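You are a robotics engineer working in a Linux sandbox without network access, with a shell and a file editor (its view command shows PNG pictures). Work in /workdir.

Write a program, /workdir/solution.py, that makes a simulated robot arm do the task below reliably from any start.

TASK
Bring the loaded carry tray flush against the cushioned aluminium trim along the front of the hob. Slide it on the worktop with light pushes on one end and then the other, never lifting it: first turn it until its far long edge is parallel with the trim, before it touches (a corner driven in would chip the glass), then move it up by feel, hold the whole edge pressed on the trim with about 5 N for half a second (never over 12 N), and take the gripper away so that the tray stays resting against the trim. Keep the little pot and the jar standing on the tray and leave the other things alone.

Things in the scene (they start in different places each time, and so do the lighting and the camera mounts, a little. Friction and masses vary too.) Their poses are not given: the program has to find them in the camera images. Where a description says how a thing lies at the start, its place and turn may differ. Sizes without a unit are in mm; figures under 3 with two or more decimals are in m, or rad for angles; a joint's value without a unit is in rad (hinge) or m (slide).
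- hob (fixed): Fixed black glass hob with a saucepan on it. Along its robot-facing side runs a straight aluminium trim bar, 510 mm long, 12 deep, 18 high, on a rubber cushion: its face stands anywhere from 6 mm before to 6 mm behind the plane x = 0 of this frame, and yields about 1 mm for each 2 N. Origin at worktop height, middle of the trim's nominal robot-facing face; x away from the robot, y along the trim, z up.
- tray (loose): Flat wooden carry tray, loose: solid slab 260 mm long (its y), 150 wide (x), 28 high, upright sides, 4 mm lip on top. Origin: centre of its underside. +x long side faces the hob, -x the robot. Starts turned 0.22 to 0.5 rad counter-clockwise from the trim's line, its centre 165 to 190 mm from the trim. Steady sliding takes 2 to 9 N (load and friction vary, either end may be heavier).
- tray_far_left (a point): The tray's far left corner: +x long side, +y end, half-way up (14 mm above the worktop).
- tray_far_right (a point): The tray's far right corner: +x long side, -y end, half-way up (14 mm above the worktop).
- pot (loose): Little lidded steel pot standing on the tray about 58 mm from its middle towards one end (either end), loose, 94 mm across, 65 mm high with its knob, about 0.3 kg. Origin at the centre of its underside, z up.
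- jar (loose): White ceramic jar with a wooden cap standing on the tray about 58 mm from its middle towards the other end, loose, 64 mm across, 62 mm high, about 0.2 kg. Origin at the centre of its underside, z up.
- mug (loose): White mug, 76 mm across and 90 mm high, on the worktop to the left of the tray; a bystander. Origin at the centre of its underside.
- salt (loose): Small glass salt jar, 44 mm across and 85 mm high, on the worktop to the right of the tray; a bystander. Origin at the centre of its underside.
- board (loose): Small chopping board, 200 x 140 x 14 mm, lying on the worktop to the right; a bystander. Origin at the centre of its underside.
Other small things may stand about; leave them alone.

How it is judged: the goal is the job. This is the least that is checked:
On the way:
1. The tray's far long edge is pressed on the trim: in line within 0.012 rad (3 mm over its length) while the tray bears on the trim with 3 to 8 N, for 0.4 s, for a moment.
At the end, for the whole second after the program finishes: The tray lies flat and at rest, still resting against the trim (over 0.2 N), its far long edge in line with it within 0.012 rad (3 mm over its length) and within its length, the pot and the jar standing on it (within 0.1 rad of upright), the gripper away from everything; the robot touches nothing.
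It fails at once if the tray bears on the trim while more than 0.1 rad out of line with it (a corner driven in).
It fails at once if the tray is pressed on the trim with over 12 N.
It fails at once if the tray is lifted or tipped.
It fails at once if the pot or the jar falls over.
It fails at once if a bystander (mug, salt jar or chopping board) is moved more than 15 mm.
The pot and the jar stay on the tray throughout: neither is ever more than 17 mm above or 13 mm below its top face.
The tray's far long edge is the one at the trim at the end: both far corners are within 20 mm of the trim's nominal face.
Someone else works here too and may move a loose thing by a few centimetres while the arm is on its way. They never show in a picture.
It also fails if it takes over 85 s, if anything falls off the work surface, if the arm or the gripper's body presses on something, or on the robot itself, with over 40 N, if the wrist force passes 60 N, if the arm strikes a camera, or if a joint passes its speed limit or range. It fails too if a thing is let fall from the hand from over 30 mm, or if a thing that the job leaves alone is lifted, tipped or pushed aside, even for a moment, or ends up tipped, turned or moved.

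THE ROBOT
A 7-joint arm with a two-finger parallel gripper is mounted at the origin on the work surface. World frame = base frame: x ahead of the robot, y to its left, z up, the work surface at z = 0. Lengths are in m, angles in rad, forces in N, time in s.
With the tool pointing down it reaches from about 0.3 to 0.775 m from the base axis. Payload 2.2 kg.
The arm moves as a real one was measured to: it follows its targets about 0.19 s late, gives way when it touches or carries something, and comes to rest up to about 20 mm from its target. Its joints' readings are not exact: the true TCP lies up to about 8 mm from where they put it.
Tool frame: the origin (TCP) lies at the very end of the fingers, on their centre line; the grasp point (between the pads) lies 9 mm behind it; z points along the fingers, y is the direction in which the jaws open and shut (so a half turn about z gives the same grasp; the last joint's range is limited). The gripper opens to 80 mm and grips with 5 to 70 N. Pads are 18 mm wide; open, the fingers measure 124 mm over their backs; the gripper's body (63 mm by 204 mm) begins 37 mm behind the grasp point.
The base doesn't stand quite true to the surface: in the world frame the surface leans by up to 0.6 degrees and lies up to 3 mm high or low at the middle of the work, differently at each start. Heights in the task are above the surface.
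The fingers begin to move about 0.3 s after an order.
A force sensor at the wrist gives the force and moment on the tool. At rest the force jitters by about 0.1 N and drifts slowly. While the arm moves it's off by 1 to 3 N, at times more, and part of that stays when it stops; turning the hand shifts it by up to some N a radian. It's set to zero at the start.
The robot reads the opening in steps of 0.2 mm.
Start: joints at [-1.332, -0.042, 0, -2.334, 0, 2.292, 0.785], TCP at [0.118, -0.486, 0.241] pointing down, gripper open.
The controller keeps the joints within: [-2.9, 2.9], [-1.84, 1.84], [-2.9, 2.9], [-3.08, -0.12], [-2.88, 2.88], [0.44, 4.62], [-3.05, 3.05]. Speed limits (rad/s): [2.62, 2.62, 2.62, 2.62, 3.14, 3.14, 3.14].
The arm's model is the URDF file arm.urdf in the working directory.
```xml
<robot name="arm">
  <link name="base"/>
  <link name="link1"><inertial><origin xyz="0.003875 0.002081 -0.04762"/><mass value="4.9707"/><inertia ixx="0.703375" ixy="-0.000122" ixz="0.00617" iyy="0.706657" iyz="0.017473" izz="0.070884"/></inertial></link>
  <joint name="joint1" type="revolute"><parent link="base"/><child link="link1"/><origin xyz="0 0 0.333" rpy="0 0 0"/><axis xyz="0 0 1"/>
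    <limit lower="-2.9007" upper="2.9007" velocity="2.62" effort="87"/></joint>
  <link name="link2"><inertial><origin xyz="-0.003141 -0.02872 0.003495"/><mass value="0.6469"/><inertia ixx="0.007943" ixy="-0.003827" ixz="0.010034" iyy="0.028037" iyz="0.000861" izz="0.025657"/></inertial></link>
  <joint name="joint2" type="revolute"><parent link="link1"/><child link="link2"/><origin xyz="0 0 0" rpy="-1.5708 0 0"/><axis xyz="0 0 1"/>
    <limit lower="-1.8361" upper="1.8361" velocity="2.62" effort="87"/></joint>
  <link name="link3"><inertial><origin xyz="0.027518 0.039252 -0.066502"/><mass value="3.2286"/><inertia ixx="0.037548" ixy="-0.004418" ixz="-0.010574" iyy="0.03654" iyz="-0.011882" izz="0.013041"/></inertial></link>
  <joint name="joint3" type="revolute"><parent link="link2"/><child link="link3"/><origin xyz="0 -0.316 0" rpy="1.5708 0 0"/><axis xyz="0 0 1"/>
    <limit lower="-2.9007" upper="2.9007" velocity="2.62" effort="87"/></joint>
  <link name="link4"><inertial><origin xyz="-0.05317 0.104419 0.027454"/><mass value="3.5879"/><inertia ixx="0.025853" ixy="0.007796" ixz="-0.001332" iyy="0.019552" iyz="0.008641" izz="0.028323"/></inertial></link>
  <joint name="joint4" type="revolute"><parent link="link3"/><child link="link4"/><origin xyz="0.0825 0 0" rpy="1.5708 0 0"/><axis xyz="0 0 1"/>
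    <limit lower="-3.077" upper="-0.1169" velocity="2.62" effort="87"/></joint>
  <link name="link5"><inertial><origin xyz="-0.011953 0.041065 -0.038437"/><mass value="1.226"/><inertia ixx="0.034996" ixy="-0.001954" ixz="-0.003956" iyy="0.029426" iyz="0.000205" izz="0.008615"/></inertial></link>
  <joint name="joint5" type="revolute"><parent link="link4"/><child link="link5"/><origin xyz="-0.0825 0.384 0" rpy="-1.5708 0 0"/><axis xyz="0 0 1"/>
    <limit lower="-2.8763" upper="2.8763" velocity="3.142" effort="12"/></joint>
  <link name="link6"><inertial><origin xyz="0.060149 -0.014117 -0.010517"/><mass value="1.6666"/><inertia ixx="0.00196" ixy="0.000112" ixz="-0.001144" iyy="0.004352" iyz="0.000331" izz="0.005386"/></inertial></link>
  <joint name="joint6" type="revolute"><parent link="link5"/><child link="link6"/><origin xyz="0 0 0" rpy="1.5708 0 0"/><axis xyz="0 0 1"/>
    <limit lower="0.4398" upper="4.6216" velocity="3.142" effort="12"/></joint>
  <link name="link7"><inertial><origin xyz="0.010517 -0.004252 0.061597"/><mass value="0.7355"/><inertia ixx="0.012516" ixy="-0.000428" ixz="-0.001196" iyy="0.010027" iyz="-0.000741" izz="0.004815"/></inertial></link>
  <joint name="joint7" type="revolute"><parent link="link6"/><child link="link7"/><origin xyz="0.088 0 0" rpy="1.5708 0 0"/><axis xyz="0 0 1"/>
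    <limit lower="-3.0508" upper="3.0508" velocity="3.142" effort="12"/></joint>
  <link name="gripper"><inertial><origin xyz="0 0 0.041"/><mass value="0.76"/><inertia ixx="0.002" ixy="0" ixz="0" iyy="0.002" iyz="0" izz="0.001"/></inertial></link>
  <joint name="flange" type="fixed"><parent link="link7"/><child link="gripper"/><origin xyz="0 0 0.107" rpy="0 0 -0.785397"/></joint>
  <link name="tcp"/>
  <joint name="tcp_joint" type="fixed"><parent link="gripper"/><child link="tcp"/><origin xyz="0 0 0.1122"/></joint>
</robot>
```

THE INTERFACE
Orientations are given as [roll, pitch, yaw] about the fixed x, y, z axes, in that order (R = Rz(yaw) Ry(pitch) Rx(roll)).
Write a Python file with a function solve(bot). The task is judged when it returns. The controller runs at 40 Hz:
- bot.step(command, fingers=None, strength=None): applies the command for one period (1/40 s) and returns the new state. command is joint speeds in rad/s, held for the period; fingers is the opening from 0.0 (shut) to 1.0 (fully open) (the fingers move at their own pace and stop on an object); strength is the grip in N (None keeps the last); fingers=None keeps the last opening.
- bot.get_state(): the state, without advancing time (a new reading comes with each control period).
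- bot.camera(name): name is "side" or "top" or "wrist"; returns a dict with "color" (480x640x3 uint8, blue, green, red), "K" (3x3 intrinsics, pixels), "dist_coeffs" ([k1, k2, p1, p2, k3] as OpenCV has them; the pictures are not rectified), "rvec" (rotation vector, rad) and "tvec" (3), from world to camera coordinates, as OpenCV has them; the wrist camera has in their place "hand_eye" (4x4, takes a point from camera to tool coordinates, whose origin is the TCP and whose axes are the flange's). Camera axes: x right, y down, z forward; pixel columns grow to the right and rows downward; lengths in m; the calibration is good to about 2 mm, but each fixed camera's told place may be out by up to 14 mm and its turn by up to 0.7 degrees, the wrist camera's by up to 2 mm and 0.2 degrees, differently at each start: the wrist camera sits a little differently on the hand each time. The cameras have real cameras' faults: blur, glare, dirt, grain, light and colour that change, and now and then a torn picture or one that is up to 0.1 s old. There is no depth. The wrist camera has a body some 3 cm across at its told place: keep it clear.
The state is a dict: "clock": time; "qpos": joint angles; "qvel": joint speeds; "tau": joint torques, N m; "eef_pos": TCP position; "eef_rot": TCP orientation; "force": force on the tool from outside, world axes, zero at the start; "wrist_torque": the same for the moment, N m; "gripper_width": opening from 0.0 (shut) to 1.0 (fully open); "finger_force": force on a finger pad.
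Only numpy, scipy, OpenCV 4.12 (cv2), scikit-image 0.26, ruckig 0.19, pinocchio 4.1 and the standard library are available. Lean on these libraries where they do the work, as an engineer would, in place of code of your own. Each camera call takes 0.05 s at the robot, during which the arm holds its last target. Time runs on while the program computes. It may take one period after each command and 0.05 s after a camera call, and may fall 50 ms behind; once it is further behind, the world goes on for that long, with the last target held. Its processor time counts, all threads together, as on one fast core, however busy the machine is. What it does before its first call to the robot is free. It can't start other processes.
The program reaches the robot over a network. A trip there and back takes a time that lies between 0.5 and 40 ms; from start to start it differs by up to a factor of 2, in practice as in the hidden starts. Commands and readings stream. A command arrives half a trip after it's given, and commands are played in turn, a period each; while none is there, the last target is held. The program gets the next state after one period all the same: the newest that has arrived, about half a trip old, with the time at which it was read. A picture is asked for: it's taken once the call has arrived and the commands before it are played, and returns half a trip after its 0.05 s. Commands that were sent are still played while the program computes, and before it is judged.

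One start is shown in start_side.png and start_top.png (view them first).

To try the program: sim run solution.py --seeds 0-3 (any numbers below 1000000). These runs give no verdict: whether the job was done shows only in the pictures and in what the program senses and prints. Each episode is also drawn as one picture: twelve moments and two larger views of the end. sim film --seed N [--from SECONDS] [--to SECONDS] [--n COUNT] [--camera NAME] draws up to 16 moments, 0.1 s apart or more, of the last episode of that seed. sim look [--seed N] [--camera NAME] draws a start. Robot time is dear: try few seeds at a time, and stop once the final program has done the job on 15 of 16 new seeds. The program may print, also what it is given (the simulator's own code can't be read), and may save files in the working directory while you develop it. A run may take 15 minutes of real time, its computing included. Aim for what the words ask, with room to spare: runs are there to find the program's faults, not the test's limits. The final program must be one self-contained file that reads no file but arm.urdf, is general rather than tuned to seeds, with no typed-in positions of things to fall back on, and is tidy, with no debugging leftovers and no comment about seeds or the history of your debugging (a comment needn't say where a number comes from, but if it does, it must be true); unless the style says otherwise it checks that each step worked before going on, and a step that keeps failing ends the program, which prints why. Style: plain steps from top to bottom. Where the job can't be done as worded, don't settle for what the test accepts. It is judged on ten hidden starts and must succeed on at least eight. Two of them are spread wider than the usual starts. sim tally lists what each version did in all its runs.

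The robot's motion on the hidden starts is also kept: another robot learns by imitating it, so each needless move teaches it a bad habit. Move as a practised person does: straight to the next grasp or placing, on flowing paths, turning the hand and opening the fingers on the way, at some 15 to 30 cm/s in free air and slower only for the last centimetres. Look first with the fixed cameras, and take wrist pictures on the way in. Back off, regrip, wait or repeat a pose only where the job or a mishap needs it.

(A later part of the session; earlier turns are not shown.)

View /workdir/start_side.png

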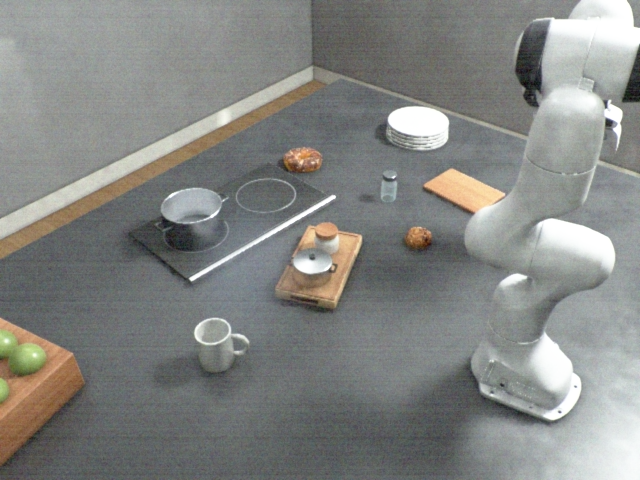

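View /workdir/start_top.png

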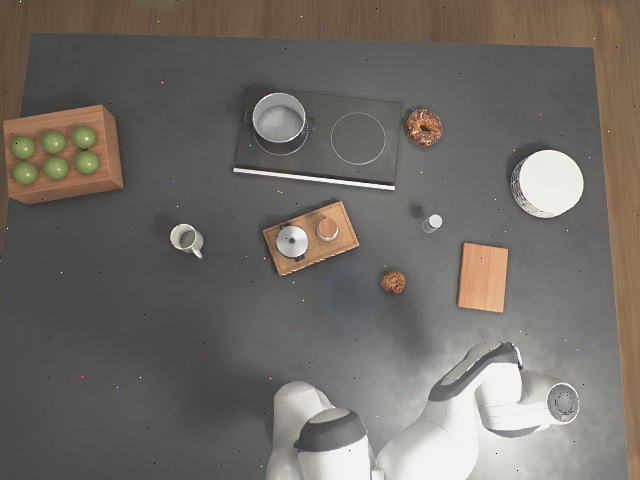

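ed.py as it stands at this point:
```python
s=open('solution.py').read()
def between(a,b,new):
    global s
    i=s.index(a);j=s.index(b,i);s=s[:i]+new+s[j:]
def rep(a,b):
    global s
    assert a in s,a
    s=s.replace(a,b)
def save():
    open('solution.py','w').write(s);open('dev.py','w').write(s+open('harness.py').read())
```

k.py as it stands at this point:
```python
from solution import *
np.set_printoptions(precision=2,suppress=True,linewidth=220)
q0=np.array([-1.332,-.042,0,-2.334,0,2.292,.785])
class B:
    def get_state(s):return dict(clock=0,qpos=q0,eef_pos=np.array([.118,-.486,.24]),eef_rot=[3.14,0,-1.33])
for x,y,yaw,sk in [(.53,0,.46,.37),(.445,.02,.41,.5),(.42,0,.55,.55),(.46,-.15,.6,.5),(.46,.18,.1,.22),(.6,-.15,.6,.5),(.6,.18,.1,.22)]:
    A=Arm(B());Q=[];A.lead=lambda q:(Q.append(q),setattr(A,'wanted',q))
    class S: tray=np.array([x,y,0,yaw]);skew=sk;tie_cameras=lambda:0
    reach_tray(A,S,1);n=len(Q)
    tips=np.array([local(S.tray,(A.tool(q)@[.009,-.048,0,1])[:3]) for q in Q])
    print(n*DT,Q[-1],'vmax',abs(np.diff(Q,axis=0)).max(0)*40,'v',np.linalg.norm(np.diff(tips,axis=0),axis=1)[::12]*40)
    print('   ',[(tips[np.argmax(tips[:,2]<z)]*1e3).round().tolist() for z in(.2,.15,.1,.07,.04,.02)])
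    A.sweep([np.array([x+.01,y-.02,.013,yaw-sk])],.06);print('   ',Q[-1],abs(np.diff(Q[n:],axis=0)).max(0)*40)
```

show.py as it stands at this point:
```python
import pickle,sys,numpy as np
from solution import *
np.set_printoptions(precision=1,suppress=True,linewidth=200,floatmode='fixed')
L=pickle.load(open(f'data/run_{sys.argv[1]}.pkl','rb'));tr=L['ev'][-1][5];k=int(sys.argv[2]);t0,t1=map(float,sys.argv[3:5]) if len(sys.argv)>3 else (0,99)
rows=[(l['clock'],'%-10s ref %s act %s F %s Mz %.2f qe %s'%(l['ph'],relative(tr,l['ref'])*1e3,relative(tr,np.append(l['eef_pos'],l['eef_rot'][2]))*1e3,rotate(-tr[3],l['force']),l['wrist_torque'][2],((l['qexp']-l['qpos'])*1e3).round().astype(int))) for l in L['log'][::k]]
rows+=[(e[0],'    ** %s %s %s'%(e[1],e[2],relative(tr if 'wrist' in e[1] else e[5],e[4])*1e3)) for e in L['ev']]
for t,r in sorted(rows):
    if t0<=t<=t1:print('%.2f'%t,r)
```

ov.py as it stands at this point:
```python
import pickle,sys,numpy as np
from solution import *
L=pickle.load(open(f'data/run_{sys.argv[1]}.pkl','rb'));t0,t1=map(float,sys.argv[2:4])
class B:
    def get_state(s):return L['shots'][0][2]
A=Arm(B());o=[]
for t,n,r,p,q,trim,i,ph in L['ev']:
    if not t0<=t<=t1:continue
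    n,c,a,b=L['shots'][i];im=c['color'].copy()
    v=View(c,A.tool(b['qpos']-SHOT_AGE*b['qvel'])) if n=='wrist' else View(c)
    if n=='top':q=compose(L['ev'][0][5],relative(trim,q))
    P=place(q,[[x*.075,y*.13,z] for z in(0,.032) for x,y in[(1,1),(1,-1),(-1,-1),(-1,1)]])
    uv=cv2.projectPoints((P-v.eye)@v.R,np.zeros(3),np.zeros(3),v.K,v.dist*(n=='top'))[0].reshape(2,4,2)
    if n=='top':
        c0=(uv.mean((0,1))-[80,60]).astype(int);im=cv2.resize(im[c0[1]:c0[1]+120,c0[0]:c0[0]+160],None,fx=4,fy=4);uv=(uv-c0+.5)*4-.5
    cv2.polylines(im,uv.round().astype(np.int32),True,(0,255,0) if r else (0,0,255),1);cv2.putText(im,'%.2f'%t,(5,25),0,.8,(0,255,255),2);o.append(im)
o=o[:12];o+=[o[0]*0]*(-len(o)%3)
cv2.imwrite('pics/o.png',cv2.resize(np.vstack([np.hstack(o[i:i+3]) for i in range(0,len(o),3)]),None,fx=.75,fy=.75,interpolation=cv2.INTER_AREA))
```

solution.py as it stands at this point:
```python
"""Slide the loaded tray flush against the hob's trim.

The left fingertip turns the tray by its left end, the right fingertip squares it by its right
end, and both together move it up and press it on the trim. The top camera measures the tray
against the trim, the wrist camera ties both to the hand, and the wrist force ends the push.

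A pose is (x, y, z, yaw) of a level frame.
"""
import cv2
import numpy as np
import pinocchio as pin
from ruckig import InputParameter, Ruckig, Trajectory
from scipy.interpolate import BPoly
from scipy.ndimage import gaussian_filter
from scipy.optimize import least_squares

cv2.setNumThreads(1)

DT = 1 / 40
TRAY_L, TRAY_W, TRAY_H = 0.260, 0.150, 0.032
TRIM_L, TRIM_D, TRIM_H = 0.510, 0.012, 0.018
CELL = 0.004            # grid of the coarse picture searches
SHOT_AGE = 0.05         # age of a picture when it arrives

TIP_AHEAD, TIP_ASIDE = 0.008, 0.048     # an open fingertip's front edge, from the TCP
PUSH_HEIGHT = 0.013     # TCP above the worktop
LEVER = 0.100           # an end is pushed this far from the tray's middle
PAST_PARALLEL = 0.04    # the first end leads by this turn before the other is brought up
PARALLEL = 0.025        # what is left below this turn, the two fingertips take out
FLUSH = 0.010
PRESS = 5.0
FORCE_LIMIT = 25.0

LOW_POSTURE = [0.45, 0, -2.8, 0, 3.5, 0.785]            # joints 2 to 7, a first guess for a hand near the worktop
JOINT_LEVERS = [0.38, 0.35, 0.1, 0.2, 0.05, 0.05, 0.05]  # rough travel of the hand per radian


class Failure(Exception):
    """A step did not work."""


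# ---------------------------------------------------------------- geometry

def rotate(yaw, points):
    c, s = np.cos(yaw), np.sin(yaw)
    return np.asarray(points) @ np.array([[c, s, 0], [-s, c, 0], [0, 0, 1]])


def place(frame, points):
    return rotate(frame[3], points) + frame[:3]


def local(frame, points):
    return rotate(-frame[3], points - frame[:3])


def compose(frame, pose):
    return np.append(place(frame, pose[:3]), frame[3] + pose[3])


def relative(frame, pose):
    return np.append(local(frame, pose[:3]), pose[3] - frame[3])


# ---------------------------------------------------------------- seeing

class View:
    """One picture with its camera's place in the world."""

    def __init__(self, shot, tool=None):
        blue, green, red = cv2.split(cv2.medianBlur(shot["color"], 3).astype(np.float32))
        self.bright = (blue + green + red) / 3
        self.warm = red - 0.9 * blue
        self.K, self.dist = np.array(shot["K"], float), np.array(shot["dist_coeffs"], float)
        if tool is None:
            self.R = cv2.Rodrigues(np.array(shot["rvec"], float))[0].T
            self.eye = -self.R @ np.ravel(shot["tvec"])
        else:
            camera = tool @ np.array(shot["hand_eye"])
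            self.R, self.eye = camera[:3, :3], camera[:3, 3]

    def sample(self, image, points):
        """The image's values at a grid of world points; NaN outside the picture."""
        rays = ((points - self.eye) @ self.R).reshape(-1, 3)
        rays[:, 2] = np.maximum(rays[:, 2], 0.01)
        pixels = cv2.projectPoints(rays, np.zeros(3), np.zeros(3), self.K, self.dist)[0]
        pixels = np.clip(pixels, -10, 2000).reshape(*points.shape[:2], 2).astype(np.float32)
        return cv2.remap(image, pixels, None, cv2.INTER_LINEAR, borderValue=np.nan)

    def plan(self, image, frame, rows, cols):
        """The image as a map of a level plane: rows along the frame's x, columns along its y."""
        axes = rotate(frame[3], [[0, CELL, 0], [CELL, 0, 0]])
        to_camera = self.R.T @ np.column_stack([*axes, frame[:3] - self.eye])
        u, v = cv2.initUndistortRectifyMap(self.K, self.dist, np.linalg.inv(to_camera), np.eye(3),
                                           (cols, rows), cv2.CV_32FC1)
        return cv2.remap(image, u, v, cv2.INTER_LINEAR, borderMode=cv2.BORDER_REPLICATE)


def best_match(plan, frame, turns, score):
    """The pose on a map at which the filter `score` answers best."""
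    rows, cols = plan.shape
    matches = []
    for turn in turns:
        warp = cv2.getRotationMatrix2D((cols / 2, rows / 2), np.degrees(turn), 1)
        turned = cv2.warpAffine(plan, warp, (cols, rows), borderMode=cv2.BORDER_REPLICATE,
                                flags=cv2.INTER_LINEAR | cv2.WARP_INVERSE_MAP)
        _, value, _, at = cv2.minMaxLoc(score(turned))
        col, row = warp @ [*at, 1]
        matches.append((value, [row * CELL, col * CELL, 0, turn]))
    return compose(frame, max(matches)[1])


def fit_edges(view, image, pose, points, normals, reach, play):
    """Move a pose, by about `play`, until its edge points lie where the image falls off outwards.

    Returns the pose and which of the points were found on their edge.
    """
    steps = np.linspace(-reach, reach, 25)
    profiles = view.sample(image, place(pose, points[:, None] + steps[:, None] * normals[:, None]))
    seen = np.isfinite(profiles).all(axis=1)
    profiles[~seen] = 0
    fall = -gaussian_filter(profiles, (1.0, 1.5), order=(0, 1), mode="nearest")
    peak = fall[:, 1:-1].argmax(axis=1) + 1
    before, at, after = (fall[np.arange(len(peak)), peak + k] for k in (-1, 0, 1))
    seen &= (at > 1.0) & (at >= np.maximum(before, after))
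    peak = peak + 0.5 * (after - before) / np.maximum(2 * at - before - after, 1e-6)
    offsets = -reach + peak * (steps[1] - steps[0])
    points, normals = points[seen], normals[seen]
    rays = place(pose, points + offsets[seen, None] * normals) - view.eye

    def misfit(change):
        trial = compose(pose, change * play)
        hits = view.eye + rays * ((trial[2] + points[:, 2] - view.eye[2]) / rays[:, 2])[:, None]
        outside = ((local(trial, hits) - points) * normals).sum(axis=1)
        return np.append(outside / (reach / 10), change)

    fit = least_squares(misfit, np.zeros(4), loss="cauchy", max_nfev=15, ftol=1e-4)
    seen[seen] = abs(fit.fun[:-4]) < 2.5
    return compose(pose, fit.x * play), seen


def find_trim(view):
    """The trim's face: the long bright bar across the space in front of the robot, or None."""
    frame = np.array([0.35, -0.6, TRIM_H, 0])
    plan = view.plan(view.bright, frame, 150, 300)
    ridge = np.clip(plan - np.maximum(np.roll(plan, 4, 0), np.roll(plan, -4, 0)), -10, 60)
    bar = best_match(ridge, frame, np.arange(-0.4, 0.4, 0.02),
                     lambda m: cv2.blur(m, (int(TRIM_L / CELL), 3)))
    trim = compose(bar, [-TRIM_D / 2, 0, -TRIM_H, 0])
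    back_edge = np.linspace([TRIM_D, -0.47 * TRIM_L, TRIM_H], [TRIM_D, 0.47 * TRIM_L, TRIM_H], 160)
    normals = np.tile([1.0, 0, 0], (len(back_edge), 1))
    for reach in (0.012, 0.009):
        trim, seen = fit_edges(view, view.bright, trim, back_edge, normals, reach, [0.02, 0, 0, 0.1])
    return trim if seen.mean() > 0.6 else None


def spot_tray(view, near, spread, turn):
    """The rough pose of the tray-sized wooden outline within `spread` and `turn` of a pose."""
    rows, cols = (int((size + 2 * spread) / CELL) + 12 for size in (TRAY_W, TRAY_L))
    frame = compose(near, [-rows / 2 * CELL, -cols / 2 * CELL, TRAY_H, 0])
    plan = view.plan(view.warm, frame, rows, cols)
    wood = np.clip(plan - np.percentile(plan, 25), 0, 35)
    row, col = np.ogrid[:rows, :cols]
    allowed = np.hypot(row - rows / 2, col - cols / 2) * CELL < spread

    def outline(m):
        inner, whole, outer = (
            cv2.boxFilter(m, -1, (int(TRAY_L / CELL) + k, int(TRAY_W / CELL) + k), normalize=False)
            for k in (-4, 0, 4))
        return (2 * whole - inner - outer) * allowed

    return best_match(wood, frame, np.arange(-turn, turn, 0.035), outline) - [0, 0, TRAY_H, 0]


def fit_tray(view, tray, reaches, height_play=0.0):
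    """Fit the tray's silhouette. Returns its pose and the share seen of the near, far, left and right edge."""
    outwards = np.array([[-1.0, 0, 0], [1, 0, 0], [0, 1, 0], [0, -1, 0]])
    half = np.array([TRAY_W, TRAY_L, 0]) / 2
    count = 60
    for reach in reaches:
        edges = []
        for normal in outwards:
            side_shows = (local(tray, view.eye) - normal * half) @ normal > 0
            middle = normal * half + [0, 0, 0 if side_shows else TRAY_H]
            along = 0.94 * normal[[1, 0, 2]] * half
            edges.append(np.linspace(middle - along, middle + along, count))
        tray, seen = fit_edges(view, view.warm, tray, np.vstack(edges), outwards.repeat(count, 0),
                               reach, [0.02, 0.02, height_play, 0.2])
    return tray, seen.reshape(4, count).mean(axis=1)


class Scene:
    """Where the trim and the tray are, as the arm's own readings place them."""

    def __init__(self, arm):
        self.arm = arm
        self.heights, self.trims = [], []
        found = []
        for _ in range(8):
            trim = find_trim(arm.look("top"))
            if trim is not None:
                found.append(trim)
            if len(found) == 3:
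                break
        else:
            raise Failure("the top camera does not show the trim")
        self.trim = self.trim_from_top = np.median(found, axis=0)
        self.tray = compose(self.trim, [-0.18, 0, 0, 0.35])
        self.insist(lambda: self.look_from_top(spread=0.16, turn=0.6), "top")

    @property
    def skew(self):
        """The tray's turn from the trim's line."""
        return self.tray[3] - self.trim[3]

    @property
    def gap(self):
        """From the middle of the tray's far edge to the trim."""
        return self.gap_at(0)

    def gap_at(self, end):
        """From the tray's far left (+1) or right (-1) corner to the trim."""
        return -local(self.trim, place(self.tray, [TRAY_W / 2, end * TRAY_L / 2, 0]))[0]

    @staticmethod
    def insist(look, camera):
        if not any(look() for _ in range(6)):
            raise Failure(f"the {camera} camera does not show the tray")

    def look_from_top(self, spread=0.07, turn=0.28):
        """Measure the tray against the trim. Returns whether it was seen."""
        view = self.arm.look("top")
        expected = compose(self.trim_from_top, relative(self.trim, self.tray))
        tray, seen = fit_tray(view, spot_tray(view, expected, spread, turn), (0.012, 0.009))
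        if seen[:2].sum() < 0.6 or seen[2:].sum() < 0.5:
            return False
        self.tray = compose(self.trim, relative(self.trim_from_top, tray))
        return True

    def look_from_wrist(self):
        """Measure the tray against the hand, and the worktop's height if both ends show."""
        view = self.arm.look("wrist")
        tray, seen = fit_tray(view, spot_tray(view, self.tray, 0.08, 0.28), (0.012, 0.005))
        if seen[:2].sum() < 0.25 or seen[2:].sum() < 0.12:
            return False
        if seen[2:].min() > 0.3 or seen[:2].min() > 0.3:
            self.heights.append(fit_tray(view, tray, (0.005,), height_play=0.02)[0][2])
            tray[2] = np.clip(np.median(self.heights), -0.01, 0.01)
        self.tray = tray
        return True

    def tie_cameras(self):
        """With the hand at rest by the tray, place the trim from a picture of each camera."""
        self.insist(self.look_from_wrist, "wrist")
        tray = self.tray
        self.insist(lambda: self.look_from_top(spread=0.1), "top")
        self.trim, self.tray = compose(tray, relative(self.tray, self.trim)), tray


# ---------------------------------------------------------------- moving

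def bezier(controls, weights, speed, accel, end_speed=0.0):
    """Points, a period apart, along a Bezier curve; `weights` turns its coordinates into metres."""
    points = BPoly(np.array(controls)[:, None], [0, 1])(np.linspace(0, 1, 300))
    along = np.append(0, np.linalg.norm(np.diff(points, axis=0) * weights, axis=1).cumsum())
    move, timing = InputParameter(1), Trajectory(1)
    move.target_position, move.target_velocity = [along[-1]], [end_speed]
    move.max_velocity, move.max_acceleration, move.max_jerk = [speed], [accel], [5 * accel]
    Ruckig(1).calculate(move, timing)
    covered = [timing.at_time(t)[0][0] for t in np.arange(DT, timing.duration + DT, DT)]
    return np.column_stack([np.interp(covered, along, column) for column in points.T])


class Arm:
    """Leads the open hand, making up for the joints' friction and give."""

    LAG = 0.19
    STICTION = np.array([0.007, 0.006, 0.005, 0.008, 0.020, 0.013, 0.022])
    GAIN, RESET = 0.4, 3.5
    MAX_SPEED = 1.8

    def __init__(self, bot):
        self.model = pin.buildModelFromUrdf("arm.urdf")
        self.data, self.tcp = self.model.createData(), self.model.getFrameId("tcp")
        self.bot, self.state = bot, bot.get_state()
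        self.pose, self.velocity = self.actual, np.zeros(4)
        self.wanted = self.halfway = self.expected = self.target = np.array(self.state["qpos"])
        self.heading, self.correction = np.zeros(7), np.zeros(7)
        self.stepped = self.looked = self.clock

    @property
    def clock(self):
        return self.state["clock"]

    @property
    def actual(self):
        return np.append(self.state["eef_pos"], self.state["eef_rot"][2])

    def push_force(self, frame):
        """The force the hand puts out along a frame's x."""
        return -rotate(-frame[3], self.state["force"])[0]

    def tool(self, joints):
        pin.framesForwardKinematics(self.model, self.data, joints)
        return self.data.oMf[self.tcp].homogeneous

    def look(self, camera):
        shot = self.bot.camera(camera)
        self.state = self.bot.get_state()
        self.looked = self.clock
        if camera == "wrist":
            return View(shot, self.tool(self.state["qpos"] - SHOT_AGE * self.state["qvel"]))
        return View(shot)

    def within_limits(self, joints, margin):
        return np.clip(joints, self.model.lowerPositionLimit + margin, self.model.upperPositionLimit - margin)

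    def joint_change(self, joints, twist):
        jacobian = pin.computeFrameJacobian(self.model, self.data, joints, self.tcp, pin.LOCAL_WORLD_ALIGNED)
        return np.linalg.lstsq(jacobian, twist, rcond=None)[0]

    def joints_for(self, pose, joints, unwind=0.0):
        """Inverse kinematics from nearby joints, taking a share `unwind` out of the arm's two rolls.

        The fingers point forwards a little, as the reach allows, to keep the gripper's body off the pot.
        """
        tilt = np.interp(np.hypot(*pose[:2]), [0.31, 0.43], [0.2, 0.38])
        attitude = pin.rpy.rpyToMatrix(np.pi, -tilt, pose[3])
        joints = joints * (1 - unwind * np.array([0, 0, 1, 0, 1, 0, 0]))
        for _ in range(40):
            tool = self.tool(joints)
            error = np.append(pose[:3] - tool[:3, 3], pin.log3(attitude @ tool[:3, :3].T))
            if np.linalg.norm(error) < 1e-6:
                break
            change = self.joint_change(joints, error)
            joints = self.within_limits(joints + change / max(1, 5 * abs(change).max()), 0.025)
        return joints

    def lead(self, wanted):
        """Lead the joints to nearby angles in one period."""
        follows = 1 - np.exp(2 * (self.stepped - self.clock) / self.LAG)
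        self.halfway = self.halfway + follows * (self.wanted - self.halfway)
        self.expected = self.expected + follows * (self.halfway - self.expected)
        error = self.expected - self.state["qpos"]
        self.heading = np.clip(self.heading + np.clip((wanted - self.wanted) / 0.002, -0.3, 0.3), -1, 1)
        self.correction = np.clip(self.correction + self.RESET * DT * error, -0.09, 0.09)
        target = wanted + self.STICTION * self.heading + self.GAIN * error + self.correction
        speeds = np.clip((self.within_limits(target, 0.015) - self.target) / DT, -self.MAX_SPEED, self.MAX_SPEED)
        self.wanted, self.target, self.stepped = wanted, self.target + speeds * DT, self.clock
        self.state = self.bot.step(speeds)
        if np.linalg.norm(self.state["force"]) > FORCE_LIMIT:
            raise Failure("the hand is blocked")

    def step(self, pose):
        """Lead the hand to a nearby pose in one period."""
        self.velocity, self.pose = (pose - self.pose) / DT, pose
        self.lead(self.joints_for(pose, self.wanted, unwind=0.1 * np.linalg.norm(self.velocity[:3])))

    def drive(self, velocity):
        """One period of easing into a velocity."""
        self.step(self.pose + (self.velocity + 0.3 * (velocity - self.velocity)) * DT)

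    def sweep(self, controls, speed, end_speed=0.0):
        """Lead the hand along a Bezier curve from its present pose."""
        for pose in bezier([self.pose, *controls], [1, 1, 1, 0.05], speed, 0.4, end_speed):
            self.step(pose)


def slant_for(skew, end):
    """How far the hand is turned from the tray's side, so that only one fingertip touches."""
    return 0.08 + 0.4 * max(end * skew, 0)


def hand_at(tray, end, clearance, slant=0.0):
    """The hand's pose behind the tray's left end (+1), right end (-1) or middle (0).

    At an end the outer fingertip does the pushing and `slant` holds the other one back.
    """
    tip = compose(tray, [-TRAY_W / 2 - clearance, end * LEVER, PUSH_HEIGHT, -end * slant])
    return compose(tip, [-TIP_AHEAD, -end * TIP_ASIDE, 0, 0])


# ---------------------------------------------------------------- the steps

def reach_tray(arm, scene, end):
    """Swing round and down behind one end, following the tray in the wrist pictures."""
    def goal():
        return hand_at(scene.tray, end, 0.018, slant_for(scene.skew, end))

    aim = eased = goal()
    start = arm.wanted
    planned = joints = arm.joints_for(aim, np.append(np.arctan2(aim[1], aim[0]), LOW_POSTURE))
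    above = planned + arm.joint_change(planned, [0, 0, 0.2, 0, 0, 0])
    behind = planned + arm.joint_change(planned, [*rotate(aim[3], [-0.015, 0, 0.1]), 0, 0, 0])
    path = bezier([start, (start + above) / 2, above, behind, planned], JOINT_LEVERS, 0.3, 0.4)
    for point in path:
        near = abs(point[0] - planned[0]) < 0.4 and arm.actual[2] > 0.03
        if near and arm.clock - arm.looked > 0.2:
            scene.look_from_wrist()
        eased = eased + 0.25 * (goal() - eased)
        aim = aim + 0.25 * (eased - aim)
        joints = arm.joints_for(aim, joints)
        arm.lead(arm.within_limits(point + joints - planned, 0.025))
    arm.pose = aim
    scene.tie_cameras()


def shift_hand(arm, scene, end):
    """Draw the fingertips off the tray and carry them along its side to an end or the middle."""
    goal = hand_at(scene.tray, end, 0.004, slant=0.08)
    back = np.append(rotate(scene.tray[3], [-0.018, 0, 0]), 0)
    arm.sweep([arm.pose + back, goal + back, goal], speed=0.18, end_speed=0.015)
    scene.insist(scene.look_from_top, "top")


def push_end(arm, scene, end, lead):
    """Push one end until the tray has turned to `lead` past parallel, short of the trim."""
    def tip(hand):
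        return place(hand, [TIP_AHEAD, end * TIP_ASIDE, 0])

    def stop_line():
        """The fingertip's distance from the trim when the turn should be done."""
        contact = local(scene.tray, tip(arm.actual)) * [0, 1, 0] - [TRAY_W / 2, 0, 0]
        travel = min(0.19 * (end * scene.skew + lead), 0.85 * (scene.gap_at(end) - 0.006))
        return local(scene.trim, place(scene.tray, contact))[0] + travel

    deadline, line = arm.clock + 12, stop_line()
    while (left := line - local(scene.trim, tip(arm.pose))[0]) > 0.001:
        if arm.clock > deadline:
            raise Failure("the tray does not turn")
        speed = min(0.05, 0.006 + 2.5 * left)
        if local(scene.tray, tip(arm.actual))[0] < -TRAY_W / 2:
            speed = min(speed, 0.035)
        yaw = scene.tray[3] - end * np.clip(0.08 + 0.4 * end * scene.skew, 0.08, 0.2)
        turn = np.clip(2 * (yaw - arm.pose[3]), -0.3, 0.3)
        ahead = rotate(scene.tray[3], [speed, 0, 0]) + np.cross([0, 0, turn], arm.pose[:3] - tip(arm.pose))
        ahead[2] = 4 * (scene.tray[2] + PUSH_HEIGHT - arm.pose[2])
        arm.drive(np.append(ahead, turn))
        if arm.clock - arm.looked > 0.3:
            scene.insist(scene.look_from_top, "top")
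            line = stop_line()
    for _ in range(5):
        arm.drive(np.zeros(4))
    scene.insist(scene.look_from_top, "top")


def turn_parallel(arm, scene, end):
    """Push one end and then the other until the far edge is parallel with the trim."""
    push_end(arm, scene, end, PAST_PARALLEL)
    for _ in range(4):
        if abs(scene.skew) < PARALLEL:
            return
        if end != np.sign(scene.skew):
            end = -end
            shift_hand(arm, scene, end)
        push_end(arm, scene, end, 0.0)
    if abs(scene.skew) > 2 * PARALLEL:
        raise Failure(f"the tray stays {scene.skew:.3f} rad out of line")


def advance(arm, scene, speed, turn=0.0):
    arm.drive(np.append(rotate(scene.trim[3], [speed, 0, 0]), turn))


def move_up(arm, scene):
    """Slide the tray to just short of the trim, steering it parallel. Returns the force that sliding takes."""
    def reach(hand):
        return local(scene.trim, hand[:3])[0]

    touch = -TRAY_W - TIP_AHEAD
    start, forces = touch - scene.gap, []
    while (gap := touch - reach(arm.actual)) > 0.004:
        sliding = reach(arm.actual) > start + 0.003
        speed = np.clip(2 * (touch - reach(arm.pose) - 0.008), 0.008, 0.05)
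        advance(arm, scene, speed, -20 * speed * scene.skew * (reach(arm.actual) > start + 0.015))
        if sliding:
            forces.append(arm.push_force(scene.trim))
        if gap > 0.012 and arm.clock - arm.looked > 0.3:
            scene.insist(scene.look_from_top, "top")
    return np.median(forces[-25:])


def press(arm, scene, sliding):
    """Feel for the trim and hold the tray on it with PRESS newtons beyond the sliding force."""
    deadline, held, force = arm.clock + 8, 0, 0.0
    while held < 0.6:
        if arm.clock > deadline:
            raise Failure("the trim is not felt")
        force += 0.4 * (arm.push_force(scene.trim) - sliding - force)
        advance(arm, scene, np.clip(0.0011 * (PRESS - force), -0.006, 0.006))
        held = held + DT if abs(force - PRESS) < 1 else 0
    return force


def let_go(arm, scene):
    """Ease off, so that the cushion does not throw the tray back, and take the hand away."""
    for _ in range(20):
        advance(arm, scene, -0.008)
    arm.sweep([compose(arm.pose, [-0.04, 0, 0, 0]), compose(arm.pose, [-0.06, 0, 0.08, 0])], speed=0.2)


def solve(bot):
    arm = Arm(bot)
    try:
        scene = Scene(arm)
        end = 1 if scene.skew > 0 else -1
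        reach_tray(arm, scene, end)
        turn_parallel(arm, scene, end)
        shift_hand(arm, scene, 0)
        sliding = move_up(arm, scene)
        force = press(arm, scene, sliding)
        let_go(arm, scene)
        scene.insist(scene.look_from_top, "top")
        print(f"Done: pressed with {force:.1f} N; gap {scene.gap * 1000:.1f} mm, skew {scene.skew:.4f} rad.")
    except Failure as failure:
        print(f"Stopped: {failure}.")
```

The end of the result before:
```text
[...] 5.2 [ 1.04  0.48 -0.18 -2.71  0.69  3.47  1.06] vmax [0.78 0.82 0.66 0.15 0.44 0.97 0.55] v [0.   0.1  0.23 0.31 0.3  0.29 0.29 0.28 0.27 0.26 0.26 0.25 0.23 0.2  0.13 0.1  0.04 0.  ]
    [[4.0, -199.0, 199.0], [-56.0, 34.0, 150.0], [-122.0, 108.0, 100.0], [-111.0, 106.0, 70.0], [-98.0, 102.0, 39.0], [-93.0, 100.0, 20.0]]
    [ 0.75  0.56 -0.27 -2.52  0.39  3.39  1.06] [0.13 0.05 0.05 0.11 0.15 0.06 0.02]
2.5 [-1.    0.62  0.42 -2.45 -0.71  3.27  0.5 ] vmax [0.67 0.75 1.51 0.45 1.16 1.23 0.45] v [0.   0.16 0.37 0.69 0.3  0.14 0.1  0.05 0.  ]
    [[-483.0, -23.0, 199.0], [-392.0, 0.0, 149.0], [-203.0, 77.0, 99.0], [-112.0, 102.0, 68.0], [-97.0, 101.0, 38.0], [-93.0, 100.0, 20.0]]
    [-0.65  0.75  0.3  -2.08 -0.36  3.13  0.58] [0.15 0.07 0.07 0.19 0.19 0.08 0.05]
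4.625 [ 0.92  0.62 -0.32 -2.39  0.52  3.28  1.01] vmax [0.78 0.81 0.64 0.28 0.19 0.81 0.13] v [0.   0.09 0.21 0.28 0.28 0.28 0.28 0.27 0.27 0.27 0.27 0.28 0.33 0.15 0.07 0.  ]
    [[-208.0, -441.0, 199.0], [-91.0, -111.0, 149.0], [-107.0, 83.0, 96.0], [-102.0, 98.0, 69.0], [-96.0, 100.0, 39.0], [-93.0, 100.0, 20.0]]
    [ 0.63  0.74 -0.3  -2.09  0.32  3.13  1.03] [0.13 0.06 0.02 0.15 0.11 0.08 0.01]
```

```bash
cd /workdir; cat > e2.py <<'E'
from ed import *
between('    def joint_change','    def lead(','''    def joints_for(self, pose, joints, tilt_share=1.0, rolls=None):
        """Inverse kinematics from nearby joints.

        The fingers point forwards a little, as the reach allows, to keep the gripper's body off the pot.
        The fingertips are level unless `rolls` prescribes joints 3 and 5, which high above
        the worktop avoids the singularity of the upright upper arm.
        """
        tilt = tilt_share * np.interp(np.hypot(*pose[:2]), [0.31, 0.43], [0.2, 0.38])
        level = rolls is None
        weights = np.array([1, 1, 1, 0.05 * level, 0.03, 0.3])
        holds = np.full(7, 1e-3)
        holds[ROLLS] = 1e-3 if level else 1
        for _ in range(40):
            tool = self.tool(joints)
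            angles = pin.rpy.matrixToRpy(tool[:3, :3] @ np.diag([1.0, -1, -1]))
            error = np.append(pose[:3] - tool[:3, 3], [0, -tilt, pose[3]] - angles)
            jacobian = pin.computeFrameJacobian(self.model, self.data, joints, self.tcp, pin.LOCAL_WORLD_ALIGNED)
            jacobian[3:] = pin.rpy.computeRpyJacobianInverse(angles, pin.WORLD) @ jacobian[3:]
            pull = np.zeros(7)
            pull[ROLLS] = 0 if level else rolls - joints[ROLLS]
            room = [self.within_limits(joints + stride, 0.025) - joints for stride in (-0.2, 0.2)]
            change = lsq_linear(np.vstack([weights[:, None] * jacobian, np.diag(holds)]),
                                np.append(weights * error, pull), room, method="bvls").x
            joints = joints + change
            if abs(change).max() < 1e-3:
                break
        return joints

''')
rep("self.lead(self.joints_for(pose, self.wanted, unwind=0.1 * np.linalg.norm(self.velocity[:3])))","self.lead(self.joints_for(pose, self.wanted))")
rep("import least_squares","import least_squares, lsq_linear")
between("LOW_POSTURE =","\n\nclass Failure","""LOW_POSTURE = [0.45, 0, -2.8, 0, 3.5, 0.785]    # joints 2 to 7: first guess for a hand near the worktop
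ROLLS = [2, 4]          # the joints that roll the upper arm and the forearm
""")
between('    aim = eased = goal()','    arm.pose = aim','''    planned = aim = eased = goal()
    last = arm.joints_for(aim, np.append(np.arctan2(aim[1], aim[0]), LOW_POSTURE))
    above = compose(planned, [0, 0, 0.24, 0])
    swing = (arm.pose + above) / 2 * [1.35, 1.35, 1, 1]
    behind = compose(planned, [-0.015, 0, 0.13, 0])
    controls = np.column_stack([[arm.pose, swing, above, behind, planned], [0, 0.3, 0.8, 1, 1]])
    for point in bezier(controls, [1, 1, 1, 0.05, 0], speed=0.3, accel=0.35):
        pose, share = point[:4], point[4]
        near = np.hypot(*(pose - planned)[:2]) < 0.11 and pose[2] > planned[2] + 0.005
        if near and arm.clock - arm.looked > 0.21:
            scene.look_from_wrist()
        eased = eased + 0.25 * (goal() - eased)
        aim = aim + 0.25 * (eased - aim)
        last = arm.joints_for(aim, last)
        arm.lead(arm.joints_for(pose + aim - planned, arm.wanted, share, share * last[ROLLS]))
''')
rep("yaw = scene.tray[3] - end * np.clip(0.08 + 0.4 * end * scene.skew, 0.08, 0.2)","yaw = scene.tray[3] - end * slant_for(scene.skew, end)")
save()
E
python3 e2.py; time python3 k.py
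```

```text
3.45 [-0.14  0.45  0.04 -2.8  -0.23  3.59  0.66] vmax [0.72 1.19 0.02 0.44 0.13 1.25 0.14] v [0.   0.09 0.2  0.3  0.31 0.31 0.3  0.3  0.29 0.2  0.1  0.01]
    [[-153.0, 15.0, 200.0], [-111.0, 78.0, 144.0], [-100.0, 96.0, 97.0], [-97.0, 100.0, 66.0], [-95.0, 100.0, 39.0], [-93.0, 100.0, 20.0]]
    [-0.15  0.58  0.06 -2.42 -0.16  3.37  0.75] [0.03 0.08 0.02 0.18 0.04 0.13 0.05]
3.4000000000000004 [ 0.06  0.35 -0.   -3.   -0.04  3.57  0.75] vmax [0.9  1.28 0.   0.6  0.02 1.76 0.25] v [0.   0.09 0.2  0.31 0.32 0.31 0.31 0.3  0.29 0.18 0.08 0.  ]
    [[-137.0, 14.0, 199.0], [-110.0, 74.0, 149.0], [-100.0, 95.0, 100.0], [-97.0, 99.0, 68.0], [-94.0, 100.0, 37.0], [-93.0, 100.0, 20.0]]
    [ 0.07  0.5  -0.03 -2.68  0.08  3.56  0.84] [0.03 0.08 0.03 0.17 0.07 0.14 0.04]
3.25 [-0.02  0.35 -0.15 -3.05 -0.3   3.6   0.66] vmax [1.01 1.24 0.09 0.65 0.18 1.43 0.33] v [0.   0.09 0.21 0.31 0.32 0.31 0.3  0.3  0.24 0.13 0.03]
    [[-146.0, 18.0, 198.0], [-113.0, 74.0, 149.0], [-101.0, 95.0, 99.0], [-97.0, 99.0, 67.0], [-94.0, 100.0, 40.0], [-92.0, 100.0, 20.0]]
    [-0.    0.49 -0.09 -2.74 -0.14  3.62  0.86] [0.05 0.08 0.06 0.15 0.11 0.15 0.13]
2.9250000000000003 [-0.85  0.44  0.03 -2.73 -1.04  3.44  0.67] vmax [0.57 1.23 0.02 0.7  0.75 0.87 0.17] v [0.   0.09 0.2  0.3  0.3  0.3  0.28 0.21 0.12 0.02]
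    [[-160.0, 13.0, 199.0], [-112.0, 74.0, 146.0], [-99.0, 96.0, 95.0], [-96.0, 99.0, 66.0], [-94.0, 100.0, 40.0], [-93.0, 100.0, 19.0]]
    [-0.69  0.57  0.13 -2.47 -0.76  3.39  0.86] [0.1  0.07 0.07 0.14 0.15 0.09 0.11]
4.0 [ 0.98  0.48 -0.1  -2.69  0.79  3.48  0.95] vmax [1.46 1.43 0.05 0.58 0.38 1.77 0.22] v [0.   0.09 0.2  0.31 0.32 0.31 0.31 0.3  0.31 0.31 0.31 0.21 0.09 0.  ]
    [[-114.0, 21.0, 199.0], [-105.0, 77.0, 145.0], [-101.0, 95.0, 99.0], [-98.0, 99.0, 66.0], [-95.0, 100.0, 38.0], [-93.0, 100.0, 19.0]]
    [ 0.71  0.56 -0.18 -2.5   0.6   3.39  0.87] [0.14 0.04 0.04 0.11 0.11 0.07 0.04]
3.225 [-1.03  0.64  0.42 -2.39 -1.01  3.24  0.76] vmax [0.45 1.02 0.28 0.34 0.67 0.82 0.28] v [0.   0.08 0.19 0.29 0.3  0.29 0.29 0.28 0.21 0.12 0.02]
    [[-175.0, 30.0, 198.0], [-116.0, 78.0, 148.0], [-100.0, 96.0, 97.0], [-96.0, 100.0, 67.0], [-94.0, 100.0, 38.0], [-93.0, 100.0, 20.0]]
    [-0.8   0.8   0.41 -2.02 -0.83  3.06  0.95] [0.11 0.08 0.01 0.19 0.09 0.09 0.09]
4.175 [ 0.94  0.63 -0.29 -2.34  0.83  3.27  0.74] vmax [0.96 1.02 0.14 0.5  0.39 0.63 0.18] v [0.   0.09 0.2  0.3  0.31 0.31 0.31 0.3  0.3  0.3  0.31 0.28 0.16 0.05]
    [[-125.0, 22.0, 198.0], [-109.0, 77.0, 146.0], [-101.0, 96.0, 95.0], [-98.0, 99.0, 67.0], [-95.0, 100.0, 39.0], [-93.0, 100.0, 20.0]]
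    [ 0.75  0.78 -0.38 -2.04  0.74  3.08  0.69] [0.09 0.08 0.04 0.15 0.05 0.09 0.04]

real	0m1.477s
user	0m1.626s
sys	0m0.136s
```

```bash
cd /workdir; python3 - <<'E'
from ed import *
rep("[1.35, 1.35, 1, 1]","[1.5, 1.5, 1, 1]");rep("[0, 0, 0.24, 0]","[0.02, 0, 0.23, 0]");rep("[-0.015, 0, 0.13, 0]","[-0.025, 0, 0.13, 0]");save()
E
python3 k.py | grep vmax | cut -c1-100; sim run dev.py --seeds 1; python3 show.py 296298 5
```

```text
3.5 [-0.14  0.45  0.04 -2.8  -0.23  3.59  0.66] vmax [0.66 1.11 0.02 0.36 0.13 1.16 0.12] v [0.   0.
3.4250000000000003 [ 0.06  0.35 -0.   -3.   -0.04  3.57  0.75] vmax [0.84 1.22 0.   0.54 0.02 1.78 0
3.2750000000000004 [-0.02  0.35 -0.15 -3.05 -0.3   3.6   0.66] vmax [0.95 1.18 0.09 0.62 0.17 1.43 0
2.975 [-0.85  0.44  0.03 -2.73 -1.04  3.44  0.67] vmax [0.57 1.13 0.02 0.7  0.71 0.91 0.17] v [0.   
4.025 [ 0.98  0.48 -0.1  -2.69  0.79  3.48  0.95] vmax [1.18 1.32 0.05 0.54 0.38 1.03 0.26] v [0.   
3.3000000000000003 [-1.03  0.64  0.42 -2.39 -1.01  3.24  0.76] vmax [0.43 0.95 0.27 0.35 0.67 0.83 0
4.2250000000000005 [ 0.94  0.63 -0.29 -2.34  0.83  3.27  0.74] vmax [0.9  0.95 0.14 0.4  0.4  0.52 0
seed 1: ran (5.7 s)
  peaks (forces smoothed over 0.04 s; joint_speed as a share of its limit): {'wrist_N': 1.71, 'joint_speed': 0.41}
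  printed:
       miss look_from_wrist 2.425
       miss look_from_wrist 2.7167
       miss look_from_wrist 3.5917
       miss look_from_wrist 4.1083
       miss look_from_wrist 4.1667
       miss look_from_wrist 4.225
       miss look_from_wrist 4.2833
       miss look_from_wrist 4.3417
       miss look_from_wrist 4.4
    Stopped: the wrist camera does not show the tray.
    tag 296298 start [-0.176  0.028  0.     0.374]
seed 1 drawn, picture: /workdir/pics/film_15_1.png
1 run
0.23     ** look_from_top True [-176.4   27.6    0.0  373.6]
0.26 reach_tray ref [ -624.8  -413.0   237.4 -1418.9] act [ -624.8  -413.0   237.5 -1418.9] F [-0.1  0.0 -0.0] Mz -0.00 qe [0 0 0 0 0 0 0]
0.38 reach_tray ref [ -623.9  -412.7   237.4 -1416.5] act [ -624.8  -413.0   237.5 -1419.0] F [-0.0 -0.1 -0.2] Mz 0.01 qe [ 0 -1  0 -3  0  4  0]
0.51 reach_tray ref [ -619.2  -411.1   237.5 -1404.0] act [ -624.1  -413.5   237.7 -1417.7] F [-0.5  0.4  0.3] Mz 0.01 qe [ 1 -3  0 -5  0  5  0]
0.63 reach_tray ref [ -609.4  -407.8   237.6 -1377.7] act [ -620.0  -414.2   238.0 -1398.8] F [-0.4  0.0 -0.2] Mz -0.00 qe [ 1 -6 -1 -9  2  1  6]
0.76 reach_tray ref [ -594.8  -402.1   237.7 -1337.0] act [ -611.7  -412.5   236.7 -1369.7] F [-0.6  0.2 -0.8] Mz -0.00 qe [ -1 -12  -1 -11   8  -1   9]
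0.88 reach_tray ref [ -575.4  -393.6   237.9 -1281.3] act [ -597.2  -407.9   234.6 -1336.9] F [-0.7 -0.1 -0.3] Mz -0.01 qe [ -3 -18  -3 -13   6  -2   6]
1.01 reach_tray ref [ -551.8  -381.4   238.0 -1209.9] act [ -577.7  -399.8   233.8 -1290.2] F [-0.7 -0.8  0.2] Mz -0.01 qe [ -6 -19  -5 -12   3  -3   1]
1.13 reach_tray ref [ -524.6  -364.6   238.1 -1122.5] act [ -555.1  -388.0   235.1 -1227.5] F [-0.7  0.0 -0.3] Mz 0.00 qe [ -9 -15  -4 -10   2  -2  -2]
1.26 reach_tray ref [ -495.6  -343.3   238.0 -1022.3] act [ -529.8  -371.9   237.0 -1148.0] F [ 0.1  0.3 -0.1] Mz -0.00 qe [-11  -8  -3  -6   2  -2  -2]
1.38 reach_tray ref [-467.8 -318.8  237.6 -918.1] act [ -502.0  -351.1   238.0 -1053.4] F [1.2 0.3 0.7] Mz -0.00 qe [-14  -1  -2   0   2  -3  -1]
1.51 reach_tray ref [-442.0 -292.1  236.6 -813.7] act [-473.5 -326.0  237.5 -950.4] F [0.4 0.4 0.3] Mz 0.01 qe [-18   3  -3   6   2  -5  -2]
1.63 reach_tray ref [-418.4 -263.4  235.1 -709.6] act [-447.5 -298.9  236.1 -845.8] F [ 0.1  1.2 -0.6] Mz 0.01 qe [-20   6  -3  10   3  -8  -3]
1.76 reach_tray ref [-397.0 -233.2  232.7 -606.3] act [-424.7 -271.2  234.4 -742.2] F [-0.2  0.3 -0.0] Mz 0.01 qe [-18   7  -2  12   3  -9  -1]
1.88 reach_tray ref [-377.8 -201.6  229.3 -504.1] act [-404.1 -242.6  232.5 -639.7] F [0.1 1.2 1.3] Mz 0.02 qe [-16   7  -1  13   3 -10   2]
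2.01 reach_tray ref [-360.8 -168.9  224.7 -403.6] act [-384.7 -211.9  229.9 -537.8] F [ 0.6  0.4 -0.2] Mz 0.02 qe [-15   9   0  13   3 -10   2]
2.13 reach_tray ref [-346.0 -135.4  218.4 -305.1] act [-367.1 -179.0  226.1 -437.3] F [-0.4  2.2 -0.1] Mz 0.02 qe [-16  11   0  14   3 -10   1]
2.26 reach_tray ref [-333.5 -101.4  209.8 -209.4] act [-352.1 -145.8  220.8 -342.5] F [1.8 1.6 0.1] Mz 0.02 qe [-16  13   0  15  -3  -9   2]
2.42     ** look_from_wrist False [-176.4   27.6    0.0  373.6]
2.45 reach_tray ref [-323.5  -67.6  198.1 -117.6] act [-334.6  -94.8  208.1 -200.1] F [0.8 0.5 0.4] Mz 0.08 qe [-14  16   2  18  -1  -7  -2]
2.58 reach_tray ref [-316.1  -34.8  182.0  -32.0] act [-330.1  -67.6  198.8 -132.5] F [ 0.3  2.2 -0.3] Mz 0.04 qe [-19  22   0  25   0  -5  -6]
2.72     ** look_from_wrist False [-176.4   27.6    0.0  373.6]
2.77 reach_tray ref [-311.5   -5.4  159.7   42.6] act [-320.4  -32.5  183.8  -22.2] F [-0.1  1.9  1.0] Mz 0.07 qe [-7 33  3 25  3 -8  4]
2.89 reach_tray ref [-309.5   17.1  130.8   97.6] act [-317.0  -10.9  168.5   30.8] F [-0.2  1.5  0.9] Mz 0.01 qe [-10  32   2  24   1  -4   2]
3.01     ** look_from_wrist True [-159.7   10.0    0.0  419.6]
3.08 reach_tray ref [-304.6   23.5   99.8  134.4] act [-312.7   19.9  135.4  112.0] F [ 0.4  2.0 -0.7] Mz 0.09 qe [-13  27  -1  27   6 -18   0]
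3.21 reach_tray ref [-296.7   18.5   72.2  158.4] act [-311.7   29.2  111.9  139.5] F [ 0.0  2.2 -1.1] Mz 0.07 qe [-22  21   1  32   1 -23  -4]
3.30     ** look_from_wrist True [-158.5    9.8    0.0  411.2]
3.40 reach_tray ref [-291.3   16.1   49.7  166.0] act [-298.2   15.5   77.1  160.3] F [ 0.5 -0.0  0.2] Mz -0.01 qe [  4  -6   8   6  12 -25   7]
3.52 reach_tray ref [-287.7   15.6   32.5  166.9] act [-292.4    6.7   53.2  161.5] F [-0.7  0.4 -0.3] Mz -0.01 qe [ 19 -31  10 -14  12 -18  17]
3.59     ** look_from_wrist False [-158.5    9.8    0.0  411.2]
3.72 reach_tray ref [-285.3   15.5   20.9  166.9] act [-286.9   12.0   23.8  162.3] F [ 0.3  1.1 -0.8] Mz 0.03 qe [ 10 -55   3 -27   3 -20  10]
3.84 reach_tray ref [-284.1   15.6   14.7  166.8] act [-284.6   16.4   14.6  163.9] F [-0.0  1.6 -0.6] Mz 0.03 qe [  4 -49  -2 -25   0 -17   4]
3.97 reach_tray ref [-283.7   15.6   13.1  166.8] act [-282.6   16.9   11.5  165.8] F [ 0.1  1.2 -0.3] Mz 0.03 qe [  0 -33  -2 -19  -1 -10   2]
4.11     ** look_from_wrist False [-158.5    9.8    0.0  411.2]
4.17     ** look_from_wrist False [-158.5    9.8    0.0  411.2]
4.22     ** look_from_wrist False [-158.5    9.8    0.0  411.2]
4.28     ** look_from_wrist False [-158.5    9.8    0.0  411.2]
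4.34     ** look_from_wrist False [-158.5    9.8    0.0  411.2]
4.40     ** look_from_wrist False [-158.5    9.8    0.0  411.2]
```

```bash
cd /workdir; python3 ov.py 296298 1 4.12
```

View /workdir/pics/o.png

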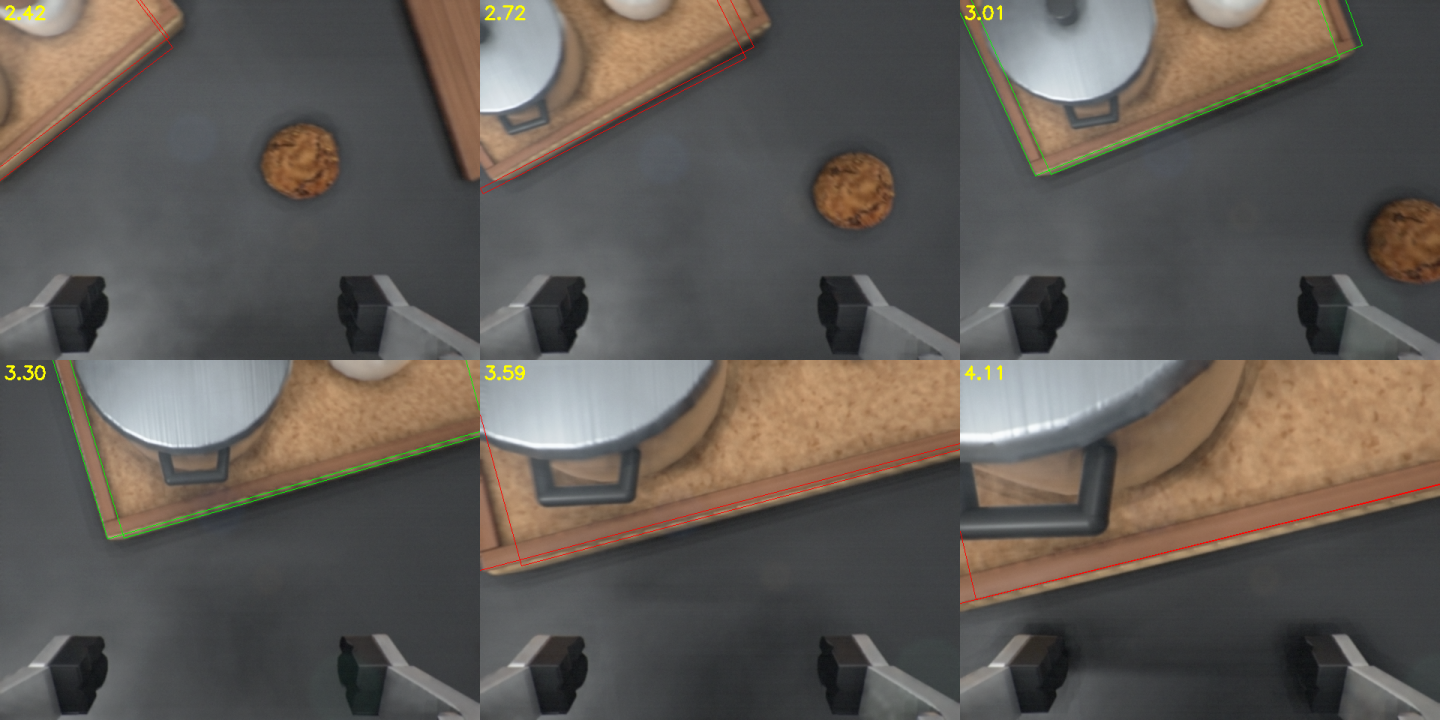

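```bash
cd /workdir; cat > t4.py <<'E'
import pickle,time
from solution import *
np.set_printoptions(precision=1,suppress=True,linewidth=200)
L=pickle.load(open('data/run_296298.pkl','rb'));log,shots,top=pickle.load(open('data/probe_296298.pkl','rb'))
class B:
    def get_state(s):return L['shots'][0][2]
A=Arm(B());p0=L['ev'][0][4];p1=L['ev'][-1][4];print(p0*1e3)
for n,c,a,b in shots[:6]+L['shots'][:11]:
    if n!='wrist':continue
    v=View(c,A.tool(b['qpos']-.05*b['qvel']));t=time.time();s=spot_tray(v,p0,.08,.28);f=fit_tray(v,s,(.012,.005));print(b['clock'],'spot',s*1e3,f[0]*1e3,f[1]*100,round(time.time()-t,3))
    for age in ([0,.025,.05,.075] if abs(b['qvel']).max()>.05 else [0]):
        v=View(c,A.tool(b['qpos']-age*b['qvel']));f=fit_tray(v,p1,(.02,.012,.005),.02);print('      ',age,f[0]*1e3,f[1]*100)
E
python3 t4.py
```

```text
[526.5  -7.5   0.  460.5]
4.125 spot [546.1 -31.    0.  495.5] [542.7 -29.9   0.  494.3] [ 38.3 100.    0.  100. ] 0.046
       0 [544.1 -30.6  -3.1 490.2] [100. 100. 100. 100.]
6.6917 spot [544.2 -27.5   0.  495.5] [548.5 -25.8   0.  495.2] [66.7  0.  91.7 26.7] 0.018
       0 [548.5 -25.9   0.3 494.6] [65.   0.  91.7 23.3]
8.875 spot [540.7 -29.4   0.  495.5] [547.9 -26.5   0.  495. ] [80.  0. 45.  0.] 0.018
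       0 [547.7 -32.   10.5 494.8] [75.  0. 40.  0.]
10.9417 spot [546.4 -38.4   0.  180.5] [550.7 -31.5   0.  367. ] [23.3  0.  15.   0. ] 0.025
       0 [547.9 -27.1   2.  496. ] [65.  0. 30.  0.]
2.425 spot [531.7 -29.7   0.  495.5] [538.  -21.8   0.  502.8] [85.  0.  0.  5.] 0.02
       0 [543.5 -25.2  16.6 542.8] [85.  0.  0.  0.]
       0.025 [540.7 -26.8  14.  523.1] [86.7  0.   0.   0. ]
       0.05 [539.5 -27.3   4.9 504.2] [88.3  0.   0.   0. ]
       0.075 [538.2 -31.2   2.4 482.9] [86.7  0.   0.   3.3]
2.7167 spot [535.2 -27.8   0.  495.5] [540.5 -21.6   0.  506.1] [90.   0.   0.   8.3] 0.019
       0 [481.4  38.5 151.3 538.4] [95.   0.   0.   8.3]
       0.025 [428.7  73.5 292.4 519.9] [100.    0.    0.    8.3]
       0.05 [431.1  67.4 293.8 503.9] [100.    0.    0.    8.3]
       0.075 [432.1  62.1 297.6 491. ] [100.    0.    0.    8.3]
3.0083 spot [538.8 -25.9   0.  495.5] [544.8 -23.6   0.  506.6] [100.   0.  75.   0.] 0.017
       0 [545.8  -8.7 -12.7 532.4] [100.    0.   76.7  23.3]
       0.025 [545.2 -15.4  -8.6 520. ] [100.    0.   76.7  23.3]
       0.05 [544.5 -22.   -4.3 507.5] [100.    0.   76.7  23.3]
       0.075 [543.6 -28.6  -0.  494.9] [100.    0.   76.7  23.3]
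3.3 spot [542.3 -24.    0.  495.5] [546.  -23.7   0.  498.2] [100.    0.   68.3   0. ] 0.017
       0 [553.  -32.1  11.9 506.6] [96.7  0.  65.   0. ]
       0.025 [550.6 -31.7  17.8 502.3] [96.7  0.  65.   0. ]
       0.05 [558.6 -70.3 147.2 498.7] [98.3  0.  66.7  0. ]
       0.075 [555.8 -68.6 150.2 494.8] [100.    0.   66.7   0. ]
3.5917 spot [531.  -12.    0.  460.5] [535.3  -9.7   0.  493.3] [96.7  0.   0.   0. ] 0.015
       0 [544.3 -24.7  18.7 497.1] [85.  0.  0.  0.]
       0.025 [538.3 -27.9 112.1 495.3] [86.7  0.   0.   0. ]
       0.05 [542.9 -25.4  13.1 494.1] [88.3  0.   0.   0. ]
       0.075 [536.3 -28.9 122.8 492.2] [90.  0.  0.  0.]
4.1083 spot [522.1  14.9   0.  460.5] [521.8  14.7   0.  492.9] [55.  0.  0.  0.] 0.016
       0 [543.4 -25.1   0.8 493.1] [55.  0.  0.  0.]
4.1667 spot [522.1  14.9   0.  460.5] [521.7  14.7   0.  492.8] [55.  0.  0.  0.] 0.015
       0 [543.2 -25.2   1.  492.7] [55.  0.  0.  0.]
```

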